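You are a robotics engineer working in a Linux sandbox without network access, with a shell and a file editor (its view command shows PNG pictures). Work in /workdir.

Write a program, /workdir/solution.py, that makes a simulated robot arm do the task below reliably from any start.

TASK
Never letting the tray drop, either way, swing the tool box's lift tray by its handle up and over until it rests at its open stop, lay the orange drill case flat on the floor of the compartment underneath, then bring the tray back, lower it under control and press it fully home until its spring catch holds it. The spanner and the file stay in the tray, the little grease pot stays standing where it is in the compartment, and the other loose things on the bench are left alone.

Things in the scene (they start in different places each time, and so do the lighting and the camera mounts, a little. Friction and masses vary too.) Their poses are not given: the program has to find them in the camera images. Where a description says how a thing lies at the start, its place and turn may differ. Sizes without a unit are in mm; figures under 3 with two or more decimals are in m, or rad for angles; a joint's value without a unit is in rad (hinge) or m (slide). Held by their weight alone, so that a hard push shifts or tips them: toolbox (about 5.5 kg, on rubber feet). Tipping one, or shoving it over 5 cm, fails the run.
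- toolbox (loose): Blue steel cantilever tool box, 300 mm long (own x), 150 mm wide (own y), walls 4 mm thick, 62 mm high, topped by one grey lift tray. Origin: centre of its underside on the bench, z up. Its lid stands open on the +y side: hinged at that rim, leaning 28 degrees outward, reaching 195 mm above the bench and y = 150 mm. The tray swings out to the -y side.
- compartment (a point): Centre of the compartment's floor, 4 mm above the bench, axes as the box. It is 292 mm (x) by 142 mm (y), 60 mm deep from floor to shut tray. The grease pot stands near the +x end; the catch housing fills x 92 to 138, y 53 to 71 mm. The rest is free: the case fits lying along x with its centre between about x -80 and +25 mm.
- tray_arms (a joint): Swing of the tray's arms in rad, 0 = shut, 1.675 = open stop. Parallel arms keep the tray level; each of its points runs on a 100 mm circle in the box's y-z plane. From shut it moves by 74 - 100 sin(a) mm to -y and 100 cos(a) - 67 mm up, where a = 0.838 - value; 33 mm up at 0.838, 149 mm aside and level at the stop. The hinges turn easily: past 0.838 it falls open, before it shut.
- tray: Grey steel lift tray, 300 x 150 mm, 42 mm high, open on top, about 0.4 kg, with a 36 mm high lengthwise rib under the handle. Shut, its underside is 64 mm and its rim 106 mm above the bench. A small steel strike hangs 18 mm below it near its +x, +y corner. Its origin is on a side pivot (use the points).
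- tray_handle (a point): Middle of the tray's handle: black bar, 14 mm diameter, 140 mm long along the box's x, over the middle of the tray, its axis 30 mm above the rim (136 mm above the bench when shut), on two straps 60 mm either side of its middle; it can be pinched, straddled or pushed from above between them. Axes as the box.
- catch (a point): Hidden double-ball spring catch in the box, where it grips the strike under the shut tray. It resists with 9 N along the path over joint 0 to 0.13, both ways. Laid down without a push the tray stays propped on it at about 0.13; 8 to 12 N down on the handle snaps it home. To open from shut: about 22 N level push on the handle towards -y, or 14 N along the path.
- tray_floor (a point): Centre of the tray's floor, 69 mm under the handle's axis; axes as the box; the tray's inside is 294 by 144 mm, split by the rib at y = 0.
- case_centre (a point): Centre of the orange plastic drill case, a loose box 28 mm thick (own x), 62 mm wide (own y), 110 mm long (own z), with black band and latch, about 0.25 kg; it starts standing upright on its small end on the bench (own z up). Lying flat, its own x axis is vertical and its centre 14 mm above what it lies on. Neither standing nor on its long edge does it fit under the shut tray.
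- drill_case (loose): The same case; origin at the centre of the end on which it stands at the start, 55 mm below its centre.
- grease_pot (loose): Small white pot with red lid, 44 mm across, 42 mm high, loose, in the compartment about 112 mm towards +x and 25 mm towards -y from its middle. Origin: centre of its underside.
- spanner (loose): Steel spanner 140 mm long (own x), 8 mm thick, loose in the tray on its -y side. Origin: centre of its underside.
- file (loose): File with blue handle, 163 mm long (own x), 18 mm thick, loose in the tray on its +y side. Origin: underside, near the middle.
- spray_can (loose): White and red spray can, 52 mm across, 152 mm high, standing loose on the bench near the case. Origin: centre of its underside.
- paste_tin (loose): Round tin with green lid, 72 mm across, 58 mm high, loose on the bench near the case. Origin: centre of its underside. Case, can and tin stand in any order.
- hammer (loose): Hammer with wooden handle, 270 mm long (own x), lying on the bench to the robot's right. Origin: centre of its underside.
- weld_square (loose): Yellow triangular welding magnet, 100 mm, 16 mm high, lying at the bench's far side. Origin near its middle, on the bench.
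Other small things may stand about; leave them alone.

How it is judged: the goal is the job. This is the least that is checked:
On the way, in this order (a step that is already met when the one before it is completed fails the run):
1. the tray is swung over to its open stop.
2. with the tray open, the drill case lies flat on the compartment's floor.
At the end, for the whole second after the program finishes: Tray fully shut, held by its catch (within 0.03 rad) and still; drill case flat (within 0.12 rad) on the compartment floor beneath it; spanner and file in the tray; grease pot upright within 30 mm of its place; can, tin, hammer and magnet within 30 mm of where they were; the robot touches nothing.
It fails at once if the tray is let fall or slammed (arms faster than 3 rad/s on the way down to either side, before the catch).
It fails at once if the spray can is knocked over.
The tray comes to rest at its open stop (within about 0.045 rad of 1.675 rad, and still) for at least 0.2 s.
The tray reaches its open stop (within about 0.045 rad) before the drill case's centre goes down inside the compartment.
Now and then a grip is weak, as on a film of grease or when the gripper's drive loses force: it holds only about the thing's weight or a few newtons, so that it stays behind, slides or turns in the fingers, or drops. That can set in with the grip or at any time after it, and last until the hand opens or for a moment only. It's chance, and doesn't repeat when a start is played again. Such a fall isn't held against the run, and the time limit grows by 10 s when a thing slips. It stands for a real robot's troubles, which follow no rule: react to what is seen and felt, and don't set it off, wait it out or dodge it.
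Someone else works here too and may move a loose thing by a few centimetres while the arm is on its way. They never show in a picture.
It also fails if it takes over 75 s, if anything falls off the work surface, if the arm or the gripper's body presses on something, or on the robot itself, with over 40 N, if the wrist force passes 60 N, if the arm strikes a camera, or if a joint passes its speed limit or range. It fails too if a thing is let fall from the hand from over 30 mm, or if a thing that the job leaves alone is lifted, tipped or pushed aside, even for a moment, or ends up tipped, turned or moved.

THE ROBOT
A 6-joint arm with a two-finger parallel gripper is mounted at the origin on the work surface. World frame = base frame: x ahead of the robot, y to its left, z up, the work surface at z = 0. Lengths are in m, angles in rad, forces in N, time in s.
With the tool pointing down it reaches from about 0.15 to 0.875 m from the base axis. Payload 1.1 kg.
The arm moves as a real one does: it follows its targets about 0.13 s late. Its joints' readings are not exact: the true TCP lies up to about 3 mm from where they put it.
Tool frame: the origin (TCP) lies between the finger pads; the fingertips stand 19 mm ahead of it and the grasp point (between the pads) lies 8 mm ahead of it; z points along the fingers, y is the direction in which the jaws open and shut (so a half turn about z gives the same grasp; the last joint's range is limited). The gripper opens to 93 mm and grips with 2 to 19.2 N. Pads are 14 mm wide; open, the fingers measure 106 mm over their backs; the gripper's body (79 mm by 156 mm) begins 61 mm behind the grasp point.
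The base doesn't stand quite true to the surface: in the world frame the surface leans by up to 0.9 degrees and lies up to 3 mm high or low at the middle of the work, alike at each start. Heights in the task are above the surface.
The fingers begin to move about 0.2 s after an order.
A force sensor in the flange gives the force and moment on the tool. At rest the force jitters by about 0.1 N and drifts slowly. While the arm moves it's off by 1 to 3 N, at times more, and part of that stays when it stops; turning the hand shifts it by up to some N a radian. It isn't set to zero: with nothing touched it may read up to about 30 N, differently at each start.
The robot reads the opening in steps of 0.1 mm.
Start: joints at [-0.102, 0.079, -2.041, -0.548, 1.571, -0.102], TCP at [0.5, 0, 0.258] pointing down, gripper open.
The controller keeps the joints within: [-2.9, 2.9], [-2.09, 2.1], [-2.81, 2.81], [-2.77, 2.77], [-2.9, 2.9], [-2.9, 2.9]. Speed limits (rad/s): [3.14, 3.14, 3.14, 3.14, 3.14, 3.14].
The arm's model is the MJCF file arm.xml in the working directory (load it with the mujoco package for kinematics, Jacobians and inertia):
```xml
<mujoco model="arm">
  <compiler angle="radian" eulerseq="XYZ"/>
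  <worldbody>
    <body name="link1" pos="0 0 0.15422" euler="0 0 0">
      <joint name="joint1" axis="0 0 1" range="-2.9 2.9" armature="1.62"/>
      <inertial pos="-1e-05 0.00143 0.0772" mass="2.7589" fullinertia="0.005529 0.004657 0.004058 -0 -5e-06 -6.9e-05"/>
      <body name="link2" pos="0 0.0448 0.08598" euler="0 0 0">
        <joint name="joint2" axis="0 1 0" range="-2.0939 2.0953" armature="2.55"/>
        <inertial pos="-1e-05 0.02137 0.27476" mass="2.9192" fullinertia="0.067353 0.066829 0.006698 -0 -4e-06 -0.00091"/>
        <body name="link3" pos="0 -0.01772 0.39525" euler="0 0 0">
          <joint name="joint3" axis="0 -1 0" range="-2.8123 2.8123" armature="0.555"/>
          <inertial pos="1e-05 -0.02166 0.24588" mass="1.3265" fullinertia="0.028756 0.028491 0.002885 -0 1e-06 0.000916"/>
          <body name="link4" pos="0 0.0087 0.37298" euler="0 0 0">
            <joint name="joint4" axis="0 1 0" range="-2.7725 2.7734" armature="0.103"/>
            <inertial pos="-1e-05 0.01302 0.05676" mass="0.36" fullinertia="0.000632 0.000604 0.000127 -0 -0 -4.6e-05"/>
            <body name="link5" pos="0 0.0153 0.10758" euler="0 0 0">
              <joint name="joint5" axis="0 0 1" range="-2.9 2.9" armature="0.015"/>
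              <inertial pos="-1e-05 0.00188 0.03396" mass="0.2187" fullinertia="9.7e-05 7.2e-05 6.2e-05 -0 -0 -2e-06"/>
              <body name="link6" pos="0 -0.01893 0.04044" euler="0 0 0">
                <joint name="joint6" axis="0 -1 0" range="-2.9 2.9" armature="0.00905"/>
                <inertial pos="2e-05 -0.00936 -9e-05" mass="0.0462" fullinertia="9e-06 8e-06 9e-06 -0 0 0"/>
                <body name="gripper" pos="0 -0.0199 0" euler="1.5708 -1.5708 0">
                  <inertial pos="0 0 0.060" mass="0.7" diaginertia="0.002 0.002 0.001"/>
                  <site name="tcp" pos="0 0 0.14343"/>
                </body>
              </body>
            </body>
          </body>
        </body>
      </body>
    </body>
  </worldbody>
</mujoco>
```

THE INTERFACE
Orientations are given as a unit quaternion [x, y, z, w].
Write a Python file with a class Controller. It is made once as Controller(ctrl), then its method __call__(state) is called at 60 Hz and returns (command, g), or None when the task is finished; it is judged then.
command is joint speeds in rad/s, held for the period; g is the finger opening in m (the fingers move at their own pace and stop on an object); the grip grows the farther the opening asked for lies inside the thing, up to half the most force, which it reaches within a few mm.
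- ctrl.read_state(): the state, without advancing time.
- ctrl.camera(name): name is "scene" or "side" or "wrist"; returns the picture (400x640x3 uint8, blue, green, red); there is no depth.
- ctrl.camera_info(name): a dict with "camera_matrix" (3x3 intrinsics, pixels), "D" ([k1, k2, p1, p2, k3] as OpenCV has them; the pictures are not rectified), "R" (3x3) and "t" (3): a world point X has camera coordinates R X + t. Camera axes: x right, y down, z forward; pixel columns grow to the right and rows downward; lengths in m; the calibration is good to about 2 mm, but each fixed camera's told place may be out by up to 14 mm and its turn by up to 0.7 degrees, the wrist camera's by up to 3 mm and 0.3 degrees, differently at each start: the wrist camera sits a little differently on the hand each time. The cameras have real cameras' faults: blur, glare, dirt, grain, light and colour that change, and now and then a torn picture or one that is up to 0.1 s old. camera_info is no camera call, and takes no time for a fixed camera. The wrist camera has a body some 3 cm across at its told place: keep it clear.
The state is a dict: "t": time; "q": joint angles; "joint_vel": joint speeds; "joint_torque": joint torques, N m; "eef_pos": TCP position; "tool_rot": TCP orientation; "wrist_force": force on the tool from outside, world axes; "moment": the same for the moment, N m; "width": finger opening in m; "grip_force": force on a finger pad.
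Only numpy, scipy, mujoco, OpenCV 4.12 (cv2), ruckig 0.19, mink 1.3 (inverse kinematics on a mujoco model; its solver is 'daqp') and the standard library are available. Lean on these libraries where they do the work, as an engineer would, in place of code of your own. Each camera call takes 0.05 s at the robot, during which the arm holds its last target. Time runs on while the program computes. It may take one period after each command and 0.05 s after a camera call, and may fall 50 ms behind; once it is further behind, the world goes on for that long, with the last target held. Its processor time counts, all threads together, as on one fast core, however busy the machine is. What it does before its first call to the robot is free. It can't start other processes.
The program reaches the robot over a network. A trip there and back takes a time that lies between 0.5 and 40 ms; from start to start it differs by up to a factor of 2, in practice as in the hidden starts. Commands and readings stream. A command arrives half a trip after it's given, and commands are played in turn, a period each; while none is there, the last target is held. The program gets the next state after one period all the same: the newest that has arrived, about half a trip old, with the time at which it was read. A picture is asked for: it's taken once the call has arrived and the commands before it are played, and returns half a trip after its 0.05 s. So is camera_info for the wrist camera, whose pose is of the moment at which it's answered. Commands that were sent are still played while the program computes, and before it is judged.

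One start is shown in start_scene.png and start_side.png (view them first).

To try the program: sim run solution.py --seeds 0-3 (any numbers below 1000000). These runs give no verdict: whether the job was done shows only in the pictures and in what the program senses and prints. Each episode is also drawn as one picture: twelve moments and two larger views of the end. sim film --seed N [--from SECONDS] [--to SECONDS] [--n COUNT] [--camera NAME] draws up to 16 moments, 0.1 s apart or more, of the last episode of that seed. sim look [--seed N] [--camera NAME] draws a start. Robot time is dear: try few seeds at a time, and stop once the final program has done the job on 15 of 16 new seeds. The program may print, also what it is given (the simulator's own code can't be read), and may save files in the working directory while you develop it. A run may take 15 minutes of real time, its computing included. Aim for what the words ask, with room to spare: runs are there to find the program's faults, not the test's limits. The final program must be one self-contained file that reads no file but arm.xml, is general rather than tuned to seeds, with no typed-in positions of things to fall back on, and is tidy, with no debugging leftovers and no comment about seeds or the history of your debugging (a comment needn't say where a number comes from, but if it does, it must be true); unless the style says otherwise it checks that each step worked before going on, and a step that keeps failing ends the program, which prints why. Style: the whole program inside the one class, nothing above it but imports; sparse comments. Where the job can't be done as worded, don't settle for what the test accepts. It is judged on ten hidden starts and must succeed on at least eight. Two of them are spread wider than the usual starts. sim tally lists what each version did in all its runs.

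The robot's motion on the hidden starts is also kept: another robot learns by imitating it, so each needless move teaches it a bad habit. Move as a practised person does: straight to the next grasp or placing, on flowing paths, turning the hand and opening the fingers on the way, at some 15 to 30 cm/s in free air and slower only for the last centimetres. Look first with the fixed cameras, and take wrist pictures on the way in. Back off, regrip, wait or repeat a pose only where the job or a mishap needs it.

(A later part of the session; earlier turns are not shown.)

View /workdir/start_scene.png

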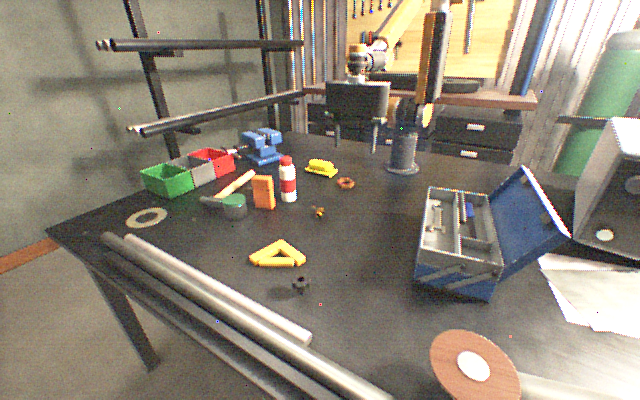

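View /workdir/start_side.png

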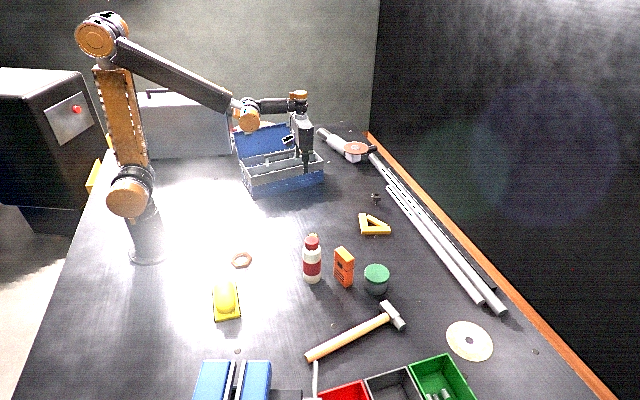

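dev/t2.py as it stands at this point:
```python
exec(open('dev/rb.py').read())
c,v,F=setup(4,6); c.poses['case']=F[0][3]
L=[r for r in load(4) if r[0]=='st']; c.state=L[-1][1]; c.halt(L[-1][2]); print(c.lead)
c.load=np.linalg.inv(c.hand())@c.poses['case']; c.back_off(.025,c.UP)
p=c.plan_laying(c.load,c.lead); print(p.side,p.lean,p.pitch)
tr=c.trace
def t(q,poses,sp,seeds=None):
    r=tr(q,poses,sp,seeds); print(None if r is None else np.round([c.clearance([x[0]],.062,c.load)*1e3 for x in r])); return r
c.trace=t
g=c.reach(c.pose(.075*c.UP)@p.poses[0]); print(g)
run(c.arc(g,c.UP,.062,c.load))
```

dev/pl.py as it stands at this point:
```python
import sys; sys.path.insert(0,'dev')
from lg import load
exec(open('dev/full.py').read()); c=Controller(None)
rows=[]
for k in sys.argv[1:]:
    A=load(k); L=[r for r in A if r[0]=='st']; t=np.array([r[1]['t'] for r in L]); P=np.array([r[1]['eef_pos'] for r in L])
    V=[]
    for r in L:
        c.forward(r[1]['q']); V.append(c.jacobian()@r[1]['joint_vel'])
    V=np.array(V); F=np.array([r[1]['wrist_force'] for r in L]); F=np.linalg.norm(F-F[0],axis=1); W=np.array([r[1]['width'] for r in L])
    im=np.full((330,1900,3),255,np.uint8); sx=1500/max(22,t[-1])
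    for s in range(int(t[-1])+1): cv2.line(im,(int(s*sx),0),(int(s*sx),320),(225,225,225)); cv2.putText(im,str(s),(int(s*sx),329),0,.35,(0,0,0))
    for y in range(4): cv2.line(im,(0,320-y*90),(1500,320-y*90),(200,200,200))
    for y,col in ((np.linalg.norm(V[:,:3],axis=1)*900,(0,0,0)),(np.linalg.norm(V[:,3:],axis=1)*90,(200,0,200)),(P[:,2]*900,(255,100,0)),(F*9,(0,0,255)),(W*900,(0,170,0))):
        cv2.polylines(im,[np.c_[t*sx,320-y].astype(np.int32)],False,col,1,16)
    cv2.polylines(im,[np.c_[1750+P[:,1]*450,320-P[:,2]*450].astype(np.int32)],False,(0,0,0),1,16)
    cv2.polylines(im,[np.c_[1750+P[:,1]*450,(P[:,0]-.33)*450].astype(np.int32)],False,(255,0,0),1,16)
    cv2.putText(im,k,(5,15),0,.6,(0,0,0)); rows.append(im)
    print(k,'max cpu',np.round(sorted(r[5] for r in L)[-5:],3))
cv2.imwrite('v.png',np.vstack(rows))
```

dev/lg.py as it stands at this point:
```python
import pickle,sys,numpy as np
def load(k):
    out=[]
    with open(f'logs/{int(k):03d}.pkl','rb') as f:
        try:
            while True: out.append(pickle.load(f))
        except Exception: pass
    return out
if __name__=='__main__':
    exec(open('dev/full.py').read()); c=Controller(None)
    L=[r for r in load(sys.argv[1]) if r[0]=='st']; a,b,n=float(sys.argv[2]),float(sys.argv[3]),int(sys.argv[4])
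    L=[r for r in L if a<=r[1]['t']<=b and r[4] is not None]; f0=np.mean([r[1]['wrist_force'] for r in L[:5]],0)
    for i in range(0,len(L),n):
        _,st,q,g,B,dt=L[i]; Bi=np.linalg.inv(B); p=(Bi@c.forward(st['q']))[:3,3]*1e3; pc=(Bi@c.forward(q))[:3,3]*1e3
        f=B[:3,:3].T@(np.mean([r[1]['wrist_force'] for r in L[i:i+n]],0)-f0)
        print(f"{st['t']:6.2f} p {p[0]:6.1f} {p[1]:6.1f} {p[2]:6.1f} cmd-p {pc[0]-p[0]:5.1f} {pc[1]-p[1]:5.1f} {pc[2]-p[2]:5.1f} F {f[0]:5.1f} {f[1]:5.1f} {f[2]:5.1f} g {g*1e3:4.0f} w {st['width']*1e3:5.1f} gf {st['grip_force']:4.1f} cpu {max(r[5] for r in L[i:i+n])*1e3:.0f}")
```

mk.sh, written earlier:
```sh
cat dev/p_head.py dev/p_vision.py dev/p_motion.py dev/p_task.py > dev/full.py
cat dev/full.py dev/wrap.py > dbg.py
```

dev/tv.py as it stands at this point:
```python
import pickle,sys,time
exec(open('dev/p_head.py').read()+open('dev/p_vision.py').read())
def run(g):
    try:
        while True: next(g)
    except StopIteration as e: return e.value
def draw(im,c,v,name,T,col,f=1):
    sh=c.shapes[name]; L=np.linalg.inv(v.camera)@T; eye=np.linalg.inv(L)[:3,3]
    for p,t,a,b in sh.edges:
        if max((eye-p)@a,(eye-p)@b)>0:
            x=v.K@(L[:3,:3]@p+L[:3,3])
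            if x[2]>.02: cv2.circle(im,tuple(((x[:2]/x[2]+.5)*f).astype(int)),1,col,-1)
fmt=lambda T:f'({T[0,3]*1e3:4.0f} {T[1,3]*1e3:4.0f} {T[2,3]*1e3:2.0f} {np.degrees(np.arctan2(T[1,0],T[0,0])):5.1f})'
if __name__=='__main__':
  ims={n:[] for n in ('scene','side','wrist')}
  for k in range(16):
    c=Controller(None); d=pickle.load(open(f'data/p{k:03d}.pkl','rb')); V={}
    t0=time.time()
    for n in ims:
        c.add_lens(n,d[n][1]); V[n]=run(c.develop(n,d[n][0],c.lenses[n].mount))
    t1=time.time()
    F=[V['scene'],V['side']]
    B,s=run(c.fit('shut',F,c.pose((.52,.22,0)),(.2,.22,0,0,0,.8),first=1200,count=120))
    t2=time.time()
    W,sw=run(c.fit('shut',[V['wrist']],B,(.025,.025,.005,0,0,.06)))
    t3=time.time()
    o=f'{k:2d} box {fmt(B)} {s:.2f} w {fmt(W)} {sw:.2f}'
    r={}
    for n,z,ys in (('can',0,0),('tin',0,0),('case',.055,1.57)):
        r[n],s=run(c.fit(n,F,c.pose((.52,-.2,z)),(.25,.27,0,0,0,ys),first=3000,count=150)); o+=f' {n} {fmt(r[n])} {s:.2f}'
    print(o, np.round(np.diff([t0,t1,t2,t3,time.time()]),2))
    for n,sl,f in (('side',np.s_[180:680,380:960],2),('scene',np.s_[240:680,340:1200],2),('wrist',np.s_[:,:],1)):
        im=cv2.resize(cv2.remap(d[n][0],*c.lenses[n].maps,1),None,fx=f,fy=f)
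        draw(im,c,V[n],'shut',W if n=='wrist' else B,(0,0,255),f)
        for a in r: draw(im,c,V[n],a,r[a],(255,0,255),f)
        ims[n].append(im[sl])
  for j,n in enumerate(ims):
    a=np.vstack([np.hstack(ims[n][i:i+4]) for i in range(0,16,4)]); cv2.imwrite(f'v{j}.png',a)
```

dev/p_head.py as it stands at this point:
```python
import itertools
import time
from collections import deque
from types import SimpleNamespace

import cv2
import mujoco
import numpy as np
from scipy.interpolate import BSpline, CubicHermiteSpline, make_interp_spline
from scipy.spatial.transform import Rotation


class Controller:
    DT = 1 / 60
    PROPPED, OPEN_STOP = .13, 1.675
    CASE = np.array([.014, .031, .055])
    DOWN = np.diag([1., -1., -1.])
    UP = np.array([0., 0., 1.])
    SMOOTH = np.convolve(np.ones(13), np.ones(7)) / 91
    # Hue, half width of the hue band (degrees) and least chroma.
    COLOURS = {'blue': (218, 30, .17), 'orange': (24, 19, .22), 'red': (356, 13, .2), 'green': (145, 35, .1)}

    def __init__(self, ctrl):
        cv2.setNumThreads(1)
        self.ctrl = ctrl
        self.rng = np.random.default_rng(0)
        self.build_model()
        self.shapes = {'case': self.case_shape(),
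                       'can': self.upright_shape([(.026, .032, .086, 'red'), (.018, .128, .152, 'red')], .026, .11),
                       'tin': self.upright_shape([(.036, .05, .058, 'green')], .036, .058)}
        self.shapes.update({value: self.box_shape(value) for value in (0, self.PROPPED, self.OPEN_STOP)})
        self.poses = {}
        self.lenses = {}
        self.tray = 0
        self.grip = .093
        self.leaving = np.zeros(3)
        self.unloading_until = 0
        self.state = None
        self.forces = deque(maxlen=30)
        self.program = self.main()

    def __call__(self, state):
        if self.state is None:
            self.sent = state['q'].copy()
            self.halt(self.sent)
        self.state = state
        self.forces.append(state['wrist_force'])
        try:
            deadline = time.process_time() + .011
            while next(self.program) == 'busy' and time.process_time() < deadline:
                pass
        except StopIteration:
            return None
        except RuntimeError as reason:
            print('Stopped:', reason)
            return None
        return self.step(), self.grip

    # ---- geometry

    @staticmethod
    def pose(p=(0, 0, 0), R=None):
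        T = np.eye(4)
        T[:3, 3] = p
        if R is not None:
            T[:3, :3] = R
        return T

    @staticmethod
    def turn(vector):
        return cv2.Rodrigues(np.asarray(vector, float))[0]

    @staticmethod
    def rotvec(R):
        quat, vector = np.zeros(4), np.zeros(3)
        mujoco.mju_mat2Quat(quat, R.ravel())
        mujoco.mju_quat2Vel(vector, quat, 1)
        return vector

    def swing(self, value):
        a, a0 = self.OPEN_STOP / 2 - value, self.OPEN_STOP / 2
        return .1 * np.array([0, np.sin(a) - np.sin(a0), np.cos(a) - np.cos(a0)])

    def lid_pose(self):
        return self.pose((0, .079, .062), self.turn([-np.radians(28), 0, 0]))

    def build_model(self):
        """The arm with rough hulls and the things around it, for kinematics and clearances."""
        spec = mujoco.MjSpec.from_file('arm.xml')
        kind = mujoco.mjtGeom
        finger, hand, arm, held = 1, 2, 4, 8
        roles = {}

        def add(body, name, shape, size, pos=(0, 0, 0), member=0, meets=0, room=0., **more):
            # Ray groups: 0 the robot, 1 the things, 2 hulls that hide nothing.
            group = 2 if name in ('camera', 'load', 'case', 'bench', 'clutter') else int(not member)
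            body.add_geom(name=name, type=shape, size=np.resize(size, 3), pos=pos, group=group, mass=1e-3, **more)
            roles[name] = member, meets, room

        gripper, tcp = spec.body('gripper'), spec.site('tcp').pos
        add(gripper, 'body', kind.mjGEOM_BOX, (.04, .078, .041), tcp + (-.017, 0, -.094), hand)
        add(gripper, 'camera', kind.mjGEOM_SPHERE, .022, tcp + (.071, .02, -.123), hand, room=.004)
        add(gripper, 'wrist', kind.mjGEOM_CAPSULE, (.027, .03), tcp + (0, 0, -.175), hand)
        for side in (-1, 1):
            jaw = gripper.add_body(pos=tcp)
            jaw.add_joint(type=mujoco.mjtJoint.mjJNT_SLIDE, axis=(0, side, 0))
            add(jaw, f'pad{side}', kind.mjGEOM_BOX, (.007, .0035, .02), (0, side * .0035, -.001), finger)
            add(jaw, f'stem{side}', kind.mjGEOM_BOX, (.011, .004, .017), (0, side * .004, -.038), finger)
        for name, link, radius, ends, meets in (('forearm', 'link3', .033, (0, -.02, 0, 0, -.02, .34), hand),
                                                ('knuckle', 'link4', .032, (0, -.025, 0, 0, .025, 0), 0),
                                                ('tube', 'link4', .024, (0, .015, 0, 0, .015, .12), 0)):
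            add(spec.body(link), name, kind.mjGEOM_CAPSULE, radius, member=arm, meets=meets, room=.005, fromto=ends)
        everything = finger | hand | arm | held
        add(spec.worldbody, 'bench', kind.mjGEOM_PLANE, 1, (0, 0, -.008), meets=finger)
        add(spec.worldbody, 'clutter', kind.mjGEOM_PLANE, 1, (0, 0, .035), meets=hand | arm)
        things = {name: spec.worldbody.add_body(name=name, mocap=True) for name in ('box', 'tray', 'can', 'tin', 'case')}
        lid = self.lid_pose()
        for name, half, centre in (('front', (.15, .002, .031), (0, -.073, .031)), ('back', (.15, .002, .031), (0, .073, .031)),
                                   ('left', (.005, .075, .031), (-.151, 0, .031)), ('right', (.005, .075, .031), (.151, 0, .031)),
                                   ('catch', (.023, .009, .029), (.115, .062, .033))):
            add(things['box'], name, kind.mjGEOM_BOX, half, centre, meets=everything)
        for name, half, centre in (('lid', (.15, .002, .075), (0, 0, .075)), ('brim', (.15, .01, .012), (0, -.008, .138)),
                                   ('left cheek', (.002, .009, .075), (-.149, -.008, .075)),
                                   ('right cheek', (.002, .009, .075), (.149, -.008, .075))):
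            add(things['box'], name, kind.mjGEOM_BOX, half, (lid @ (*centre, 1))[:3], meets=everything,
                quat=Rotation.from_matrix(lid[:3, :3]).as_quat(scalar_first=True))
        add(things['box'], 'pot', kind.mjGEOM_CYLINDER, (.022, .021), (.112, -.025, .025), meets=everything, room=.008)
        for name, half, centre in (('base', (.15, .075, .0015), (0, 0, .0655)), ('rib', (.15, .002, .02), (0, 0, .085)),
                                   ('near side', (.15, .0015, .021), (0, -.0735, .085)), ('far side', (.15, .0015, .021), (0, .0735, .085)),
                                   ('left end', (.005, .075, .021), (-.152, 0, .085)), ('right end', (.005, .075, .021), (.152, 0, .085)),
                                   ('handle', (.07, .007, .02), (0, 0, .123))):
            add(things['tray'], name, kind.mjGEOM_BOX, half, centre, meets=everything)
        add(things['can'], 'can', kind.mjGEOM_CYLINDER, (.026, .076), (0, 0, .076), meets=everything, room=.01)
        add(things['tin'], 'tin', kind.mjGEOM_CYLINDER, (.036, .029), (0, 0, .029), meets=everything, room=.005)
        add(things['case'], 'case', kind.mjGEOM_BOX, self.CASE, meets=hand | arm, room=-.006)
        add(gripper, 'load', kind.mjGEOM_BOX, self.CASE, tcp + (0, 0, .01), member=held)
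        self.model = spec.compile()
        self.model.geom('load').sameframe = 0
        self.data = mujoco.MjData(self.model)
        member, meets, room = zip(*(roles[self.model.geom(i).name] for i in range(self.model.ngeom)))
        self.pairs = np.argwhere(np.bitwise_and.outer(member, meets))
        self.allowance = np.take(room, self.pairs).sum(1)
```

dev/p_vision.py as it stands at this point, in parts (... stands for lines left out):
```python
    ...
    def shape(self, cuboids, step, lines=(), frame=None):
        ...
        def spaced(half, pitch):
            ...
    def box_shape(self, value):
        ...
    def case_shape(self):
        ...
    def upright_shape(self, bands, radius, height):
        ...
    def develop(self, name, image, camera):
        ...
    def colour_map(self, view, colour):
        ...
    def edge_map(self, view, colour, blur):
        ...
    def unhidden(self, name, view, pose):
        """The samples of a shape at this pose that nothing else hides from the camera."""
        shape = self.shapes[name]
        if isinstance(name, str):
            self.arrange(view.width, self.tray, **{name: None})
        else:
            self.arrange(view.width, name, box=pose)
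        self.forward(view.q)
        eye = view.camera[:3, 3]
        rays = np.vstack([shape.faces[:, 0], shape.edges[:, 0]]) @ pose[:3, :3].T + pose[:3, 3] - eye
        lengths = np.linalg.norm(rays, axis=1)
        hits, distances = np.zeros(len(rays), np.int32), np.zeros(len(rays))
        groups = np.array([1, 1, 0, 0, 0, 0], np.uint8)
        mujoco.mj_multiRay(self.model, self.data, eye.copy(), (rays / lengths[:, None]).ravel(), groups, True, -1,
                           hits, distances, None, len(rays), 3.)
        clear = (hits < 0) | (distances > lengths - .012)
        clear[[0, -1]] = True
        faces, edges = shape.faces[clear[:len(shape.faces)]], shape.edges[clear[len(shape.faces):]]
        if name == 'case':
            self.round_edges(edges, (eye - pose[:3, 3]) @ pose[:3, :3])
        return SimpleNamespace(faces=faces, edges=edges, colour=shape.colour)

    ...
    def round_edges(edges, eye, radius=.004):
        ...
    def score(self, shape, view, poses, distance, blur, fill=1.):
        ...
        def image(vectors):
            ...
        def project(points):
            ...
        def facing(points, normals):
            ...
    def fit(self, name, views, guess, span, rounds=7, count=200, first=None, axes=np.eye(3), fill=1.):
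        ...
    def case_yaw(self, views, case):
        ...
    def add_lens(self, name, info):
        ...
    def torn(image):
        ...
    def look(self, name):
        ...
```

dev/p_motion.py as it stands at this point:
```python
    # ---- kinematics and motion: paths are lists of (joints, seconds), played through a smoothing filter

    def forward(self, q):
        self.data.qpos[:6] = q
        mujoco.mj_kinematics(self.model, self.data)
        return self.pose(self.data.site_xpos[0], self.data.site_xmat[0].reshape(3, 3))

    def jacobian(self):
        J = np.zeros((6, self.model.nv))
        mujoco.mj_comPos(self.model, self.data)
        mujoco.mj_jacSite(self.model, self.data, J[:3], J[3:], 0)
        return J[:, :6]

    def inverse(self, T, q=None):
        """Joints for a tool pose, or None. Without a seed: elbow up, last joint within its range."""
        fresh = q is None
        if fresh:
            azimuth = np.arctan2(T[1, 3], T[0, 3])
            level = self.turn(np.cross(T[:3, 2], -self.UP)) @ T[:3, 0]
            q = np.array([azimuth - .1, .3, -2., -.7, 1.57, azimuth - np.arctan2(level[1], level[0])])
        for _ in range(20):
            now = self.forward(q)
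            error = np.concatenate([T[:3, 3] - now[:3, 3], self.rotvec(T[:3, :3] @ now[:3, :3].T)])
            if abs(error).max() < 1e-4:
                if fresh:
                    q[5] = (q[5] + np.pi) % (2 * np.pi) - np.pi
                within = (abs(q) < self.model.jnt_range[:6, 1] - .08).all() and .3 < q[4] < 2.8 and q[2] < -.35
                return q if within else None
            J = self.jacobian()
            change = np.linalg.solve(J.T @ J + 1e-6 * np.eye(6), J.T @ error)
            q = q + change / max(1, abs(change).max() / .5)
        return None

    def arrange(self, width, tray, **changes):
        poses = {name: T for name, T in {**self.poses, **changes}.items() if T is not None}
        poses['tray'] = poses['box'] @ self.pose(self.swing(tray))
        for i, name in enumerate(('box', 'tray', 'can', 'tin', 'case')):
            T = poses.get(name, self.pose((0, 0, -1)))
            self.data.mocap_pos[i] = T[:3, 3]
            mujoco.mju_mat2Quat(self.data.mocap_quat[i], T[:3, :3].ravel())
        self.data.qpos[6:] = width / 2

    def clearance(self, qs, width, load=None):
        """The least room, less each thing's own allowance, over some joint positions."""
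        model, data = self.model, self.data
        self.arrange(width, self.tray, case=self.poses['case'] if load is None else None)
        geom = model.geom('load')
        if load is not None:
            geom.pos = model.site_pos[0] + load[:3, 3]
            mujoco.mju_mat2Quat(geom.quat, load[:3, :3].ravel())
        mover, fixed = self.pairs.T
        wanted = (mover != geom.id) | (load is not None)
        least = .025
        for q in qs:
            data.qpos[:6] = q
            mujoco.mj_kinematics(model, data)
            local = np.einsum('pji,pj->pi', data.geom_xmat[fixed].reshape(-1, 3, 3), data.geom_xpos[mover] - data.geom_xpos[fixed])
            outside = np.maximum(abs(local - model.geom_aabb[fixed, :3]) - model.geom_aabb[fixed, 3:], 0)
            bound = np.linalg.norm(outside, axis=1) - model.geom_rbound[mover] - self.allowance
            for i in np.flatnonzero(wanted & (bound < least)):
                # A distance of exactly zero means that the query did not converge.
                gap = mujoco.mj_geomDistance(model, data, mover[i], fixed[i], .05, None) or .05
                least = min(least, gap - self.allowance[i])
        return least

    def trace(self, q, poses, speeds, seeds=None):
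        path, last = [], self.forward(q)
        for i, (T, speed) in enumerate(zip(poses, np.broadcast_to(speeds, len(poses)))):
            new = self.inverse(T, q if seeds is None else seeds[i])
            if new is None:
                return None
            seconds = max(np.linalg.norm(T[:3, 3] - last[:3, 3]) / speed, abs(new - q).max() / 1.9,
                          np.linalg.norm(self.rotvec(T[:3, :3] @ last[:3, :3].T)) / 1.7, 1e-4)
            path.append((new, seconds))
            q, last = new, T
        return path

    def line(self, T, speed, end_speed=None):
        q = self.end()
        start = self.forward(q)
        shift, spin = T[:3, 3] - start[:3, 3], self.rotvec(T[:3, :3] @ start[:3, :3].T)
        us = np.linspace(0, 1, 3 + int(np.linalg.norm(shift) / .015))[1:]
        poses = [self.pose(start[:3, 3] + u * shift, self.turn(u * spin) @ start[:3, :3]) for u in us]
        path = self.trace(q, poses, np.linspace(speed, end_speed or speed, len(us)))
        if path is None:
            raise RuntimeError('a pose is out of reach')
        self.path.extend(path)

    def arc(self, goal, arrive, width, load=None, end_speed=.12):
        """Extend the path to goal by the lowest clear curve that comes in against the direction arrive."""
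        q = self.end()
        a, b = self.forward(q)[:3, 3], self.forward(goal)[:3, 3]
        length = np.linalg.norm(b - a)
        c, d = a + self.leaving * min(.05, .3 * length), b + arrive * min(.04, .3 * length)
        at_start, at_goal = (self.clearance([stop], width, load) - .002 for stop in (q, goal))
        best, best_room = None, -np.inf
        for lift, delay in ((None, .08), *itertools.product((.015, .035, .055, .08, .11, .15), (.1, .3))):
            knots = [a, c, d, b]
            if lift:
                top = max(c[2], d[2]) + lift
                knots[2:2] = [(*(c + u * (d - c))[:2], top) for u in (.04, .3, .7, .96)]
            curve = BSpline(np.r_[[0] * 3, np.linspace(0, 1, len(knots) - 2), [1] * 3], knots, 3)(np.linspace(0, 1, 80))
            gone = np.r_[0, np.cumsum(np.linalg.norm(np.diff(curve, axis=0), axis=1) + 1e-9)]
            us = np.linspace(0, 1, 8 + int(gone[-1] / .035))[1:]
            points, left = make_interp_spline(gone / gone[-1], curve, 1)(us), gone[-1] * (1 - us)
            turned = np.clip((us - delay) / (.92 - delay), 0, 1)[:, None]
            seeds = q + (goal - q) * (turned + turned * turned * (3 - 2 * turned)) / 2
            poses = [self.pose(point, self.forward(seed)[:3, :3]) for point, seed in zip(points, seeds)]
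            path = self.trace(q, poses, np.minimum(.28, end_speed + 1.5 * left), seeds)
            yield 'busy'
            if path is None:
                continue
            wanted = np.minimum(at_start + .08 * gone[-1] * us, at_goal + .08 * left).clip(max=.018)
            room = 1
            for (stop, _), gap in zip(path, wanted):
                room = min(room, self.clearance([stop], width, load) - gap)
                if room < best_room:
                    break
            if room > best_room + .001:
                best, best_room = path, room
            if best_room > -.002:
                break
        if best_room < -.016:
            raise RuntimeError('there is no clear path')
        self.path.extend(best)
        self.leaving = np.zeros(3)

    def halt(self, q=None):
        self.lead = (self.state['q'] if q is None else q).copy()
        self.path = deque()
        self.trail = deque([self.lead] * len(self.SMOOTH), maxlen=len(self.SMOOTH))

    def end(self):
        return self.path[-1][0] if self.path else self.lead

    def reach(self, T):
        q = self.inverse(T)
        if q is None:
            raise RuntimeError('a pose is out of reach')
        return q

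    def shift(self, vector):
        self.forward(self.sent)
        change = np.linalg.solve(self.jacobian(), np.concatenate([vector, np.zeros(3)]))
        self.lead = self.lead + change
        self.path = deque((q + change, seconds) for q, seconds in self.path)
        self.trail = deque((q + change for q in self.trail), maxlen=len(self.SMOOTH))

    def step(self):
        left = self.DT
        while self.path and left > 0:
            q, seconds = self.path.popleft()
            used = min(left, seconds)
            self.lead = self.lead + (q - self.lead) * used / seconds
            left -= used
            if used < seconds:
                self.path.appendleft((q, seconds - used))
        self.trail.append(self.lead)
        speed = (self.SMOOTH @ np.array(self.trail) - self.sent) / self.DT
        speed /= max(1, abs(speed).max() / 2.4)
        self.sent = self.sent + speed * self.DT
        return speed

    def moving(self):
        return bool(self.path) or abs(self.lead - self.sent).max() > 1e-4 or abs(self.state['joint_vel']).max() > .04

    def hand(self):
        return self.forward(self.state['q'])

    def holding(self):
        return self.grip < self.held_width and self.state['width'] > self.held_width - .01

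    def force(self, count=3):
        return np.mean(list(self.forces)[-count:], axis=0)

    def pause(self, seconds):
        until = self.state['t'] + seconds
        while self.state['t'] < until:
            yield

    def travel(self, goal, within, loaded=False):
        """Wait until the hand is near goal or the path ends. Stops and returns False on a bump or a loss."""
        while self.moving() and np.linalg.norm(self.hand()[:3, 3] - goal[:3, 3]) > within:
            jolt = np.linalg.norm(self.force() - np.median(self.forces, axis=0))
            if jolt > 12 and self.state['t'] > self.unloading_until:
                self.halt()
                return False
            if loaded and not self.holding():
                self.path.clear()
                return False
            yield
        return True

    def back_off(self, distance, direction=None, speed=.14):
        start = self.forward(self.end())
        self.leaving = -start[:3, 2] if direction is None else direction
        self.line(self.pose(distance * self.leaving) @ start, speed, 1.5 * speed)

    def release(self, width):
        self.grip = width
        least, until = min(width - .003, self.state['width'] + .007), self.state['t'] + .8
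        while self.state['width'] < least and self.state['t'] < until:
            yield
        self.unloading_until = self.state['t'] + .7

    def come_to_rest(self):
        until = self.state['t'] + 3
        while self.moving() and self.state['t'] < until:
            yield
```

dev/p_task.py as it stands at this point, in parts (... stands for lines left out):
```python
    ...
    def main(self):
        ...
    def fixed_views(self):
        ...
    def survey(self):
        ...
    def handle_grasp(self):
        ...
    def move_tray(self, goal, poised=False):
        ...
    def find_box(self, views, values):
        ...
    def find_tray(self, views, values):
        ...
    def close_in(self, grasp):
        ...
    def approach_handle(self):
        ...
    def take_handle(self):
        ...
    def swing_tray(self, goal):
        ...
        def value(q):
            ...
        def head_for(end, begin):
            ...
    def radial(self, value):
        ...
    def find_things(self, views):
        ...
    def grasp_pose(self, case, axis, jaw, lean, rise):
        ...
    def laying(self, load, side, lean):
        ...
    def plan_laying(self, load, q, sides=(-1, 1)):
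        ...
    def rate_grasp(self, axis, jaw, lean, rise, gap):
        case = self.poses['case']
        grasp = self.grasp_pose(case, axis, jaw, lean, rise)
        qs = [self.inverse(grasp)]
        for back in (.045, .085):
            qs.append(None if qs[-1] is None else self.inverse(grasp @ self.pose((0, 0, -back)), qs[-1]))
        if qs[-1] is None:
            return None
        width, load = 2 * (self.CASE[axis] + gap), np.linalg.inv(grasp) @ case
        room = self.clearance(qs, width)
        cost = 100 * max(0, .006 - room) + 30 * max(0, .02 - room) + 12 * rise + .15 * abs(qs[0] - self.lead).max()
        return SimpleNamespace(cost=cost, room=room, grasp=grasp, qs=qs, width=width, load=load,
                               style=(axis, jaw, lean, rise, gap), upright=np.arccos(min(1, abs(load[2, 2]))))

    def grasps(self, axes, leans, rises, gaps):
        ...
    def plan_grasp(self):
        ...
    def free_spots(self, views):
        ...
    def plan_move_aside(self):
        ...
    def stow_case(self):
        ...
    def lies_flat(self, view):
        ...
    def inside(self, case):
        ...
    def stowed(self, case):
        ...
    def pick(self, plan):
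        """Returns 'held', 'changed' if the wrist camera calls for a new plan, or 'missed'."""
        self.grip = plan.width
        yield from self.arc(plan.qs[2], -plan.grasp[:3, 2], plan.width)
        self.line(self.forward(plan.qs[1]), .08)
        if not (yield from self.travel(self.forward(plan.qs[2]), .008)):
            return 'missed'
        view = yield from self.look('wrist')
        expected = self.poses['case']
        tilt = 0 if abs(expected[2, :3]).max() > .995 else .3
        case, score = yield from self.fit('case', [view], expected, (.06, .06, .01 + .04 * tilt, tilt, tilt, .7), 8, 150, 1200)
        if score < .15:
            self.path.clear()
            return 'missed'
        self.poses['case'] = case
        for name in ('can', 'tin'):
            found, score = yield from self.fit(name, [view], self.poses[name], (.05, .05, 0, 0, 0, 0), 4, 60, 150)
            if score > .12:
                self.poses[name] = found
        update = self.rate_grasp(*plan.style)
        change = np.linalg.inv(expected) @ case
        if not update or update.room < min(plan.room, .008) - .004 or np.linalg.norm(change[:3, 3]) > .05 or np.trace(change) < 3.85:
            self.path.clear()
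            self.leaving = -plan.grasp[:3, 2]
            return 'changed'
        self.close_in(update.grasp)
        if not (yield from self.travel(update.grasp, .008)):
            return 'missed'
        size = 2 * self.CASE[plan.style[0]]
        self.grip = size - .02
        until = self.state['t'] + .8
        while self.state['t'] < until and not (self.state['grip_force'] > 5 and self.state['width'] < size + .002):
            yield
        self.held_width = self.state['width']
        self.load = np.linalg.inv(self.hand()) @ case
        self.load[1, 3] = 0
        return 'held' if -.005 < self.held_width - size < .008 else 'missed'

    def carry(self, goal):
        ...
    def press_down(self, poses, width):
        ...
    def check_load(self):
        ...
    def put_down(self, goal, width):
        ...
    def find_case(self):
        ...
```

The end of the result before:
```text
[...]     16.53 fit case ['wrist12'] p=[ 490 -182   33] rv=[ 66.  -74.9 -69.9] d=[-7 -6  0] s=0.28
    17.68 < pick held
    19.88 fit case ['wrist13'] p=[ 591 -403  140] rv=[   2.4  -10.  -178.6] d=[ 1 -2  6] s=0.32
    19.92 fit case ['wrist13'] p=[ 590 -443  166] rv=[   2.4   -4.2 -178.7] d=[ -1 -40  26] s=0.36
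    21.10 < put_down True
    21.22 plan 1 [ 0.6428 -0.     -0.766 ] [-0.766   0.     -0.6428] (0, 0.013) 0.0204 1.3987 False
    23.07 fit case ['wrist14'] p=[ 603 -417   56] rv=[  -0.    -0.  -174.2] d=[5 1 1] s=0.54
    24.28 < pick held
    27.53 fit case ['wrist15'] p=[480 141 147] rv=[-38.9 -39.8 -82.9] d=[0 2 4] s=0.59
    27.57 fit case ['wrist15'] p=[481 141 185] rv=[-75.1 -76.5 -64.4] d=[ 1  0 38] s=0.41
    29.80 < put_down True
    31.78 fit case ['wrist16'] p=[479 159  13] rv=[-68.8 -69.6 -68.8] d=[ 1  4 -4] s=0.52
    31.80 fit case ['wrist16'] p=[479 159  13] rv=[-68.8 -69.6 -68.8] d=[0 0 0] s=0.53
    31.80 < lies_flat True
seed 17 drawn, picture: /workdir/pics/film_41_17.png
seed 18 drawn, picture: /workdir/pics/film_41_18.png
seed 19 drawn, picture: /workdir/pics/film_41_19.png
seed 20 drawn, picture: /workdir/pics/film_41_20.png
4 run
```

```bash
cd /workdir; cat > dev/t2.py <<'E'
exec(open('dev/rb.py').read())
c,v,F=setup(21,5)
for f in F:
    if f[1] in('can','tin','case'): c.poses[f[1]]=f[3]
c.tray=1.675; print({n:fm(T) for n,T in c.poses.items()})
L=[r for r in load(21) if r[0]=='st']; c.state=L[-1][1]; c.halt(L[-1][2]); print(c.lead); c.leaving=c.UP
p=run(c.plan_grasp()); print(p.grasp.round(2),np.round(p.qs,2))
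tr=c.trace
def t(q,poses,sp,seeds=None):
    r=tr(q,poses,sp,seeds); print([c.inverse(T,s) is not None and 1 or 0 for T,s in zip(poses,seeds)] if r is None else np.round([c.clearance([x[0]],.088)*1e3 for x in r])); return r
c.trace=t
run(c.arc(p.qs[2],-p.grasp[:3,2],.088))
E
python dev/t2.py; python dev/pl.py 19 22 20
```

View /workdir/v.png

```text
{'box': '(455 263 -3 -15.0)', 'case': '(346 -258 55 5.5)', 'can': '(650 -274 0 0.0)', 'tin': '(511 -342 0 0.0)'}
[ 0.16872396  0.09319422 -2.36078447 -0.88632368  1.56928959  0.43096456]
[[-0.64 -0.1   0.76  0.33]
 [-0.06  1.    0.07 -0.26]
 [-0.77  0.   -0.64  0.06]
 [ 0.    0.    0.    1.  ]] [[-1.11  0.95 -2.54 -2.33  2.37  2.11]
 [-1.21  0.79 -2.65 -2.17  2.4   1.97]
 [-1.31  0.58 -2.72 -1.93  2.43  1.83]]
[1, 1, 1, 1, 1, 1, 1, 1, 1, 1, 0, 0, 0, 0, 0, 0, 0, 0, 1]
[1, 1, 1, 1, 1, 1, 1, 1, 1, 1, 1, 1, 1, 1, 1, 1, 1, 1, 0, 0, 0, 1]
[1, 1, 1, 1, 1, 1, 1, 1, 1, 1, 1, 1, 1, 1, 1, 1, 1, 1, 1, 0, 0, 1]
[1, 1, 1, 1, 1, 1, 1, 1, 1, 1, 1, 1, 1, 1, 1, 1, 1, 1, 1, 0, 0, 0, 1]
[1, 1, 1, 1, 1, 1, 1, 1, 1, 1, 1, 1, 1, 1, 1, 1, 1, 1, 1, 1, 0, 0, 1]
[1, 1, 1, 1, 1, 1, 1, 1, 1, 1, 1, 1, 1, 1, 1, 1, 1, 1, 1, 1, 0, 0, 0, 1]
[1, 1, 1, 1, 1, 1, 1, 1, 1, 1, 1, 1, 1, 1, 1, 1, 1, 1, 1, 1, 1, 0, 0, 1]
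[1, 1, 1, 1, 1, 1, 1, 1, 1, 1, 1, 1, 1, 1, 1, 1, 1, 1, 1, 1, 1, 0, 0, 0, 1]
[1, 1, 1, 1, 1, 1, 1, 1, 1, 1, 1, 1, 1, 1, 1, 1, 1, 1, 1, 1, 1, 1, 0, 0, 1]
[1, 1, 1, 1, 1, 1, 1, 1, 1, 1, 1, 1, 1, 1, 1, 1, 1, 1, 1, 1, 1, 1, 1, 0, 0, 1]
[1, 1, 1, 1, 1, 1, 1, 1, 1, 1, 1, 1, 1, 1, 1, 1, 1, 1, 1, 1, 1, 1, 1, 0, 0, 1]
[1, 1, 1, 1, 1, 1, 1, 1, 1, 1, 1, 1, 1, 1, 1, 1, 1, 1, 1, 1, 1, 1, 1, 1, 1, 0, 0, 1]
[1, 1, 1, 1, 1, 1, 1, 1, 1, 1, 1, 1, 1, 1, 1, 1, 1, 1, 1, 1, 1, 1, 1, 1, 1, 0, 0, 1]
19 max cpu [0.026 0.029 0.029 0.03  0.045]
22 max cpu [0.027 0.029 0.029 0.032 0.045]
20 max cpu [0.023 0.025 0.031 0.031 0.047]
Traceback (most recent call last):
  File "/workdir/dev/t2.py", line 12, in <module>
    run(c.arc(p.qs[2],-p.grasp[:3,2],.088))
    ~~~^^^^^^^^^^^^^^^^^^^^^^^^^^^^^^^^^^^^
  File "<string>", line 6, in run
  File "<string>", line 519, in arc
RuntimeError: there is no clear path
```

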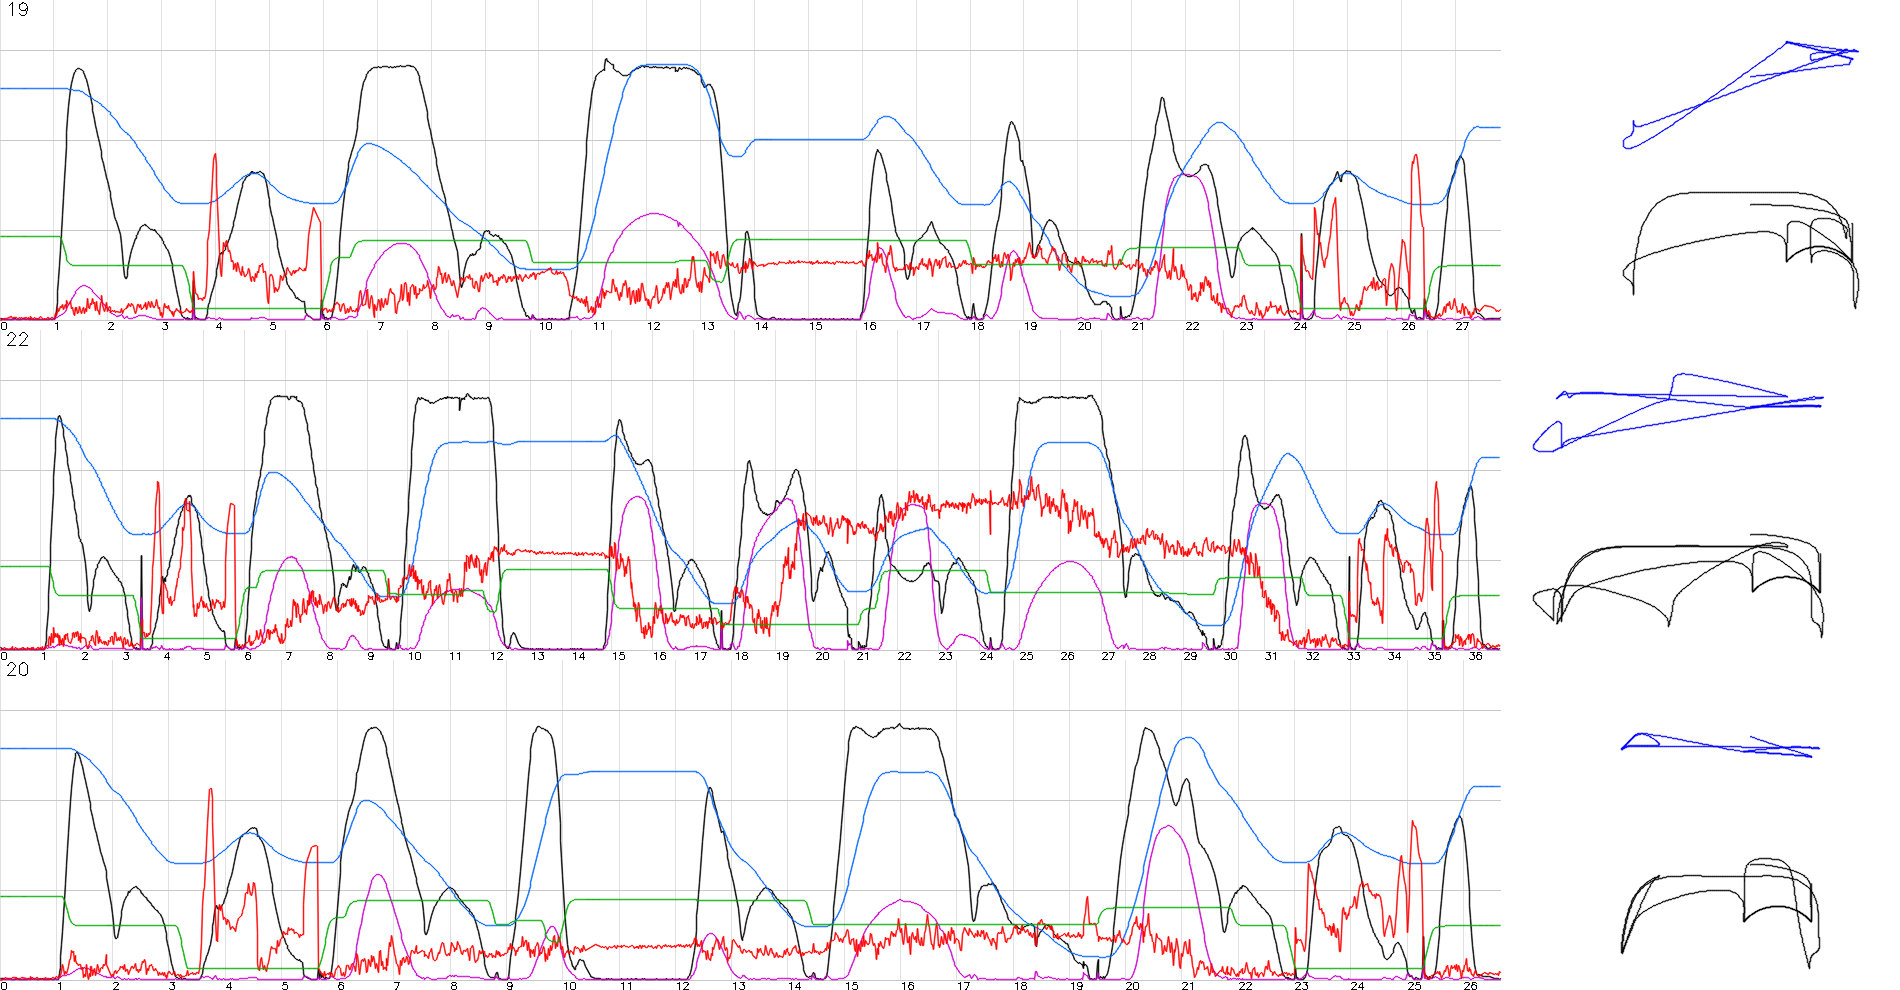

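```bash
cd /workdir; python - <<'E'
h=open('dev/p_head.py').read()
a=h.index("        for name, link, radius, ends, meets"); b=h.index("        add(spec.worldbody, 'bench'")
h=h[:a]+'''        everything = finger | hand | wrist | forearm | held
        for name, link, radius, ends, member, meets in (
                ('column', 'link1', .05, (0, 0, -.15, 0, 0, .08), 0, everything - forearm),
                ('shoulder', 'link2', .05, (0, -.08, 0, 0, .03, 0), 0, everything - forearm),
                ('upper arm', 'link2', .04, (0, .025, 0, 0, .025, .39), 0, everything - forearm),
                ('forearm', 'link3', .033, (0, -.02, 0, 0, -.02, .34), forearm, hand),
                ('knuckle', 'link4', .032, (0, -.025, 0, 0, .025, 0), wrist, 0),
                ('tube', 'link4', .024, (0, .015, 0, 0, .015, .12), wrist, 0)):
            add(spec.body(link), name, kind.mjGEOM_CAPSULE, radius, member=member, meets=meets, room=.005, fromto=ends)
'''+h[b:]
h=h.replace("finger, hand, arm, held = 1, 2, 4, 8","finger, hand, wrist, forearm, held = 1, 2, 4, 8, 16").replace("hand | arm","hand | wrist | forearm").replace("add(gripper, 'wrist',","add(gripper, 'flange',")
h=h.replace("    SMOOTH =","    LIMITS = np.array([[-2.8, -2., -2.74, -2.69, .3, -2.82], [2.8, 2., -.35, 2.69, 2.8, 2.82]])\n    SMOOTH =")
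h=h.replace("else int(not member)","else int(body.name in (*self.THINGS,))").replace("(*self.THINGS,)","self.THINGS").replace("for name in ('box', 'tray', 'can', 'tin', 'case')}","for name in self.THINGS}").replace("    SMOOTH =","    THINGS = 'box', 'tray', 'can', 'tin', 'case'\n    SMOOTH =")
h=h.replace("""            # Ray groups: 0 the robot, 1 the things, 2 hulls that hide nothing.
            group = 2 if name in ('camera', 'load', 'case', 'bench', 'clutter') else int(body.name in self.THINGS)
""","""            # Group 1 hides nothing from the cameras.
            group = int(name in ('camera', 'load', 'case', 'bench', 'clutter'))
""")
open('dev/p_head.py','w').write(h)
v=open('dev/p_vision.py').read()
v=v.replace("np.array([1, 1, 0, 0, 0, 0], np.uint8)","np.array([1, 0, 0, 0, 0, 0], np.uint8)")
open('dev/p_vision.py','w').write(v)
m=open('dev/p_motion.py').read()
m=m.replace("def inverse(self, T, q=None):","def inverse(self, T, q=None, exact=True):")
m=m.replace("""                within = (abs(q) < self.model.jnt_range[:6, 1] - .08).all() and .3 < q[4] < 2.8 and q[2] < -.35
                return q if within else None
""","""                allowed = np.clip(q, *self.LIMITS)
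                return None if exact and (allowed != q).any() else allowed
""")
m=m.replace("new = self.inverse(T, q if seeds is None else seeds[i])","new = self.inverse(T, q if seeds is None else seeds[i], False)")
m=m.replace("enumerate(('box', 'tray', 'can', 'tin', 'case'))","enumerate(self.THINGS)")
open('dev/p_motion.py','w').write(m)
t=open('dev/p_task.py').read()
t=t.replace("""        return SimpleNamespace(cost=cost, room=room, grasp""","""        cost += 3 * np.maximum(.3 - abs(np.array(qs)[:, None] - self.LIMITS).min((0, 1)), 0).sum()
        return SimpleNamespace(cost=cost, room=room, grasp""")
t=t.replace("self.state['width'] < size + .002):","self.state['width'] < size + .006):")
open('dev/p_task.py','w').write(t)
E
sh dev/mk.sh; python dev/lg.py 19 9.5 11 6; cat > dev/mc.py <<'E'
exec(open('dev/rb.py').read())
rng=np.random.default_rng(int(sys.argv[1])); c=Controller(None); res=[]
from collections import Counter
C=Counter(); P=[]; T=[]; Z=[]; RM=[]
for it in range(int(sys.argv[2])):
    while True:
        B=c.pose((rng.uniform(.42,.62),rng.uniform(0,.31),0),c.turn([0,0,rng.uniform(-.4,.4)]))
        cen=np.array([rng.uniform(.46,.6),rng.uniform(-.36,-.22)]); pts=cen+rng.uniform(-.14,.14,(3,2))
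        d=[np.linalg.norm(pts[i]-pts[j]) for i,j in((0,1),(0,2),(1,2))]
        loc=(np.c_[pts,np.zeros(3)]-B[:3,3])@B[:3,:3]
        if min(d)>.08 and (loc[:,1]<-.224-.045).all(): break
    c.poses=dict(box=B,case=c.pose((*pts[0],.055),c.turn([0,0,rng.uniform(-.9,.8)])),can=c.pose((*pts[1],0)),tin=c.pose((*pts[2],0)))
    c.tray=1.675; c.halt(c.reach(c.handle_grasp())); c.back_off(.05); stage='plan'
    try:
        t=time.time(); p=run(c.plan_grasp()); T.append(time.time()-t)
        if p is None or p.cost>3.2: C['aside' if p else 'noplan']+=1; continue
        P.append(np.degrees(p.laying.pitch)); stage='arc1'; run(c.arc(p.qs[2],-p.grasp[:3,2],p.width)); r1=c.clearance([q for q,_ in c.path][6:],p.width)
        c.halt(p.qs[0]); c.load=p.load; c.back_off(.02,c.UP); c.leaving=(c.UP-p.grasp[:3,2])/2; stage='arc2'
        l=c.plan_laying(c.load,c.lead); run(c.arc(c.reach(c.pose(.07*c.UP)@l.poses[0]),c.UP,.062,c.load)); r2=c.clearance([q for q,_ in c.path],.062,c.load)
        Z.append(max(c.forward(q)[2,3] for q,_ in c.path)); qs=np.array([q for q,_ in c.path]); 
        if abs(np.diff(qs,axis=0)).max()>.5: C['jump']+=1
        c.halt(c.reach(l.poses[-1])); c.poses['case']=B@c.pose((-.03,0,.018),np.array([[0,1,0],[0,0,1],[1,0,0]])); c.back_off(.06); stage='arc3'
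        run(c.arc(c.reach(c.pose(.085*c.UP)@c.handle_grasp()),c.UP,.08)); r3=c.clearance([q for q,_ in c.path],.08); C['ok']+=1; RM.append((r1,r2,r3,p.room,l.room))
    except RuntimeError as e:
        C[stage]+=1; print(stage,e,{n:fm(x) for n,x in c.poses.items()},np.round(p.qs[0],2))
print(C,'pitch',np.percentile(P,[50,90,99]),'t',np.percentile(T,[50,90,99]),'z',np.percentile(Z,[10,50,90,100])); print(np.round(np.percentile(RM,[0,2,10,50],axis=0)*1e3))
E
export OPENBLAS_NUM_THREADS=1; for i in 1 2 3; do python dev/mc.py $i 150 & done; wait
```

```text
  9.51 p  252.7 -432.1   62.1 cmd-p  -6.4  -1.9  -5.6 F  -0.0  -0.0   0.0 g   88 w  88.0 gf  0.0 cpu 0
  9.61 p  248.7 -433.0   58.7 cmd-p  -3.0  -1.0  -2.7 F   0.2   0.3   0.1 g   42 w  88.0 gf  0.0 cpu 0
  9.71 p  247.0 -433.6   57.2 cmd-p  -1.3  -0.4  -1.2 F  -0.2   0.1   0.1 g   42 w  88.0 gf  0.0 cpu 0
  9.81 p  246.6 -433.9   56.7 cmd-p  -0.9  -0.1  -0.7 F  -0.2  -0.1   0.1 g   42 w  81.6 gf  0.0 cpu 0
  9.91 p  246.6 -434.1   56.6 cmd-p  -0.9   0.1  -0.6 F  -0.0   0.3   0.4 g   42 w  64.1 gf  9.6 cpu 0
 10.01 p  246.5 -434.1   56.6 cmd-p  -0.8   0.1  -0.6 F   0.0   0.3   0.6 g   42 w  64.1 gf  9.6 cpu 0
 10.11 p  246.5 -434.2   56.6 cmd-p  -0.8   0.1  -0.6 F   0.0   0.4   0.9 g   42 w  64.1 gf  9.6 cpu 0
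 10.21 p  246.5 -434.1   56.6 cmd-p  -0.9   0.1  -0.6 F   0.0   0.3   0.7 g   42 w  64.1 gf  9.6 cpu 0
 10.31 p  246.5 -434.1   56.6 cmd-p  -0.8   0.1  -0.6 F   0.1   0.2   0.7 g   42 w  64.1 gf  9.6 cpu 20
 10.41 p  246.5 -434.1   56.6 cmd-p  -0.8   0.1  -0.4 F   0.2   0.4   0.5 g   42 w  64.1 gf  9.6 cpu 18
 10.51 p  246.4 -434.2   56.6 cmd-p  -0.8   0.1   2.2 F   0.1   0.5  -1.3 g   42 w  64.1 gf  9.6 cpu 0
 10.61 p  246.0 -434.2   57.0 cmd-p  -0.3   0.1   8.2 F  -0.1   0.4  -2.5 g   42 w  64.1 gf  9.6 cpu 1
 10.71 p  245.1 -434.0   60.6 cmd-p   2.4   0.5  17.1 F  -0.1   0.1  -3.1 g   42 w  64.1 gf  9.6 cpu 1
 10.81 p  245.8 -434.1   69.9 cmd-p   6.1   2.5  28.6 F   0.5   0.2  -2.9 g   42 w  64.1 gf  9.6 cpu 1
 10.91 p  249.2 -433.9   86.8 cmd-p   6.6   5.6  38.4 F   0.8  -0.3  -4.1 g   42 w  64.1 gf  9.6 cpu 1
Counter({'ok': 146, 'noplan': 2, 'aside': 2}) pitch [35.   50.   62.75] t [0.06376565 0.12513094 0.53555325] z [0.22562803 0.23070928 0.25546674 0.32571208]
[[ 8. -1.  2. -2.  8.]
 [17.  4.  3.  1.  9.]
 [24. 11.  6.  9. 11.]
 [25. 11. 23. 22. 18.]]
Counter({'ok': 145, 'noplan': 3, 'aside': 2}) pitch [40.  50.  57.8] t [0.06528401 0.21978896 0.7469597 ] z [0.22567368 0.23079351 0.25749706 0.32568897]
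[[ 5.  0. -0. -2.  8.]
 [15.  6.  3.  4.  9.]
 [22. 11.  6.  9. 11.]
 [25. 11. 21. 20. 18.]]
Counter({'ok': 148, 'noplan': 1, 'aside': 1}) pitch [35. 50. 60.] t [0.06612885 0.20411611 0.65599951] z [0.22565141 0.23069766 0.25075482 0.32073961]
[[ 7.  2.  5. -2.  8.]
 [19.  7.  6.  3.  9.]
 [25. 11.  7.  9. 11.]
 [25. 11. 23. 20. 18.]]
```

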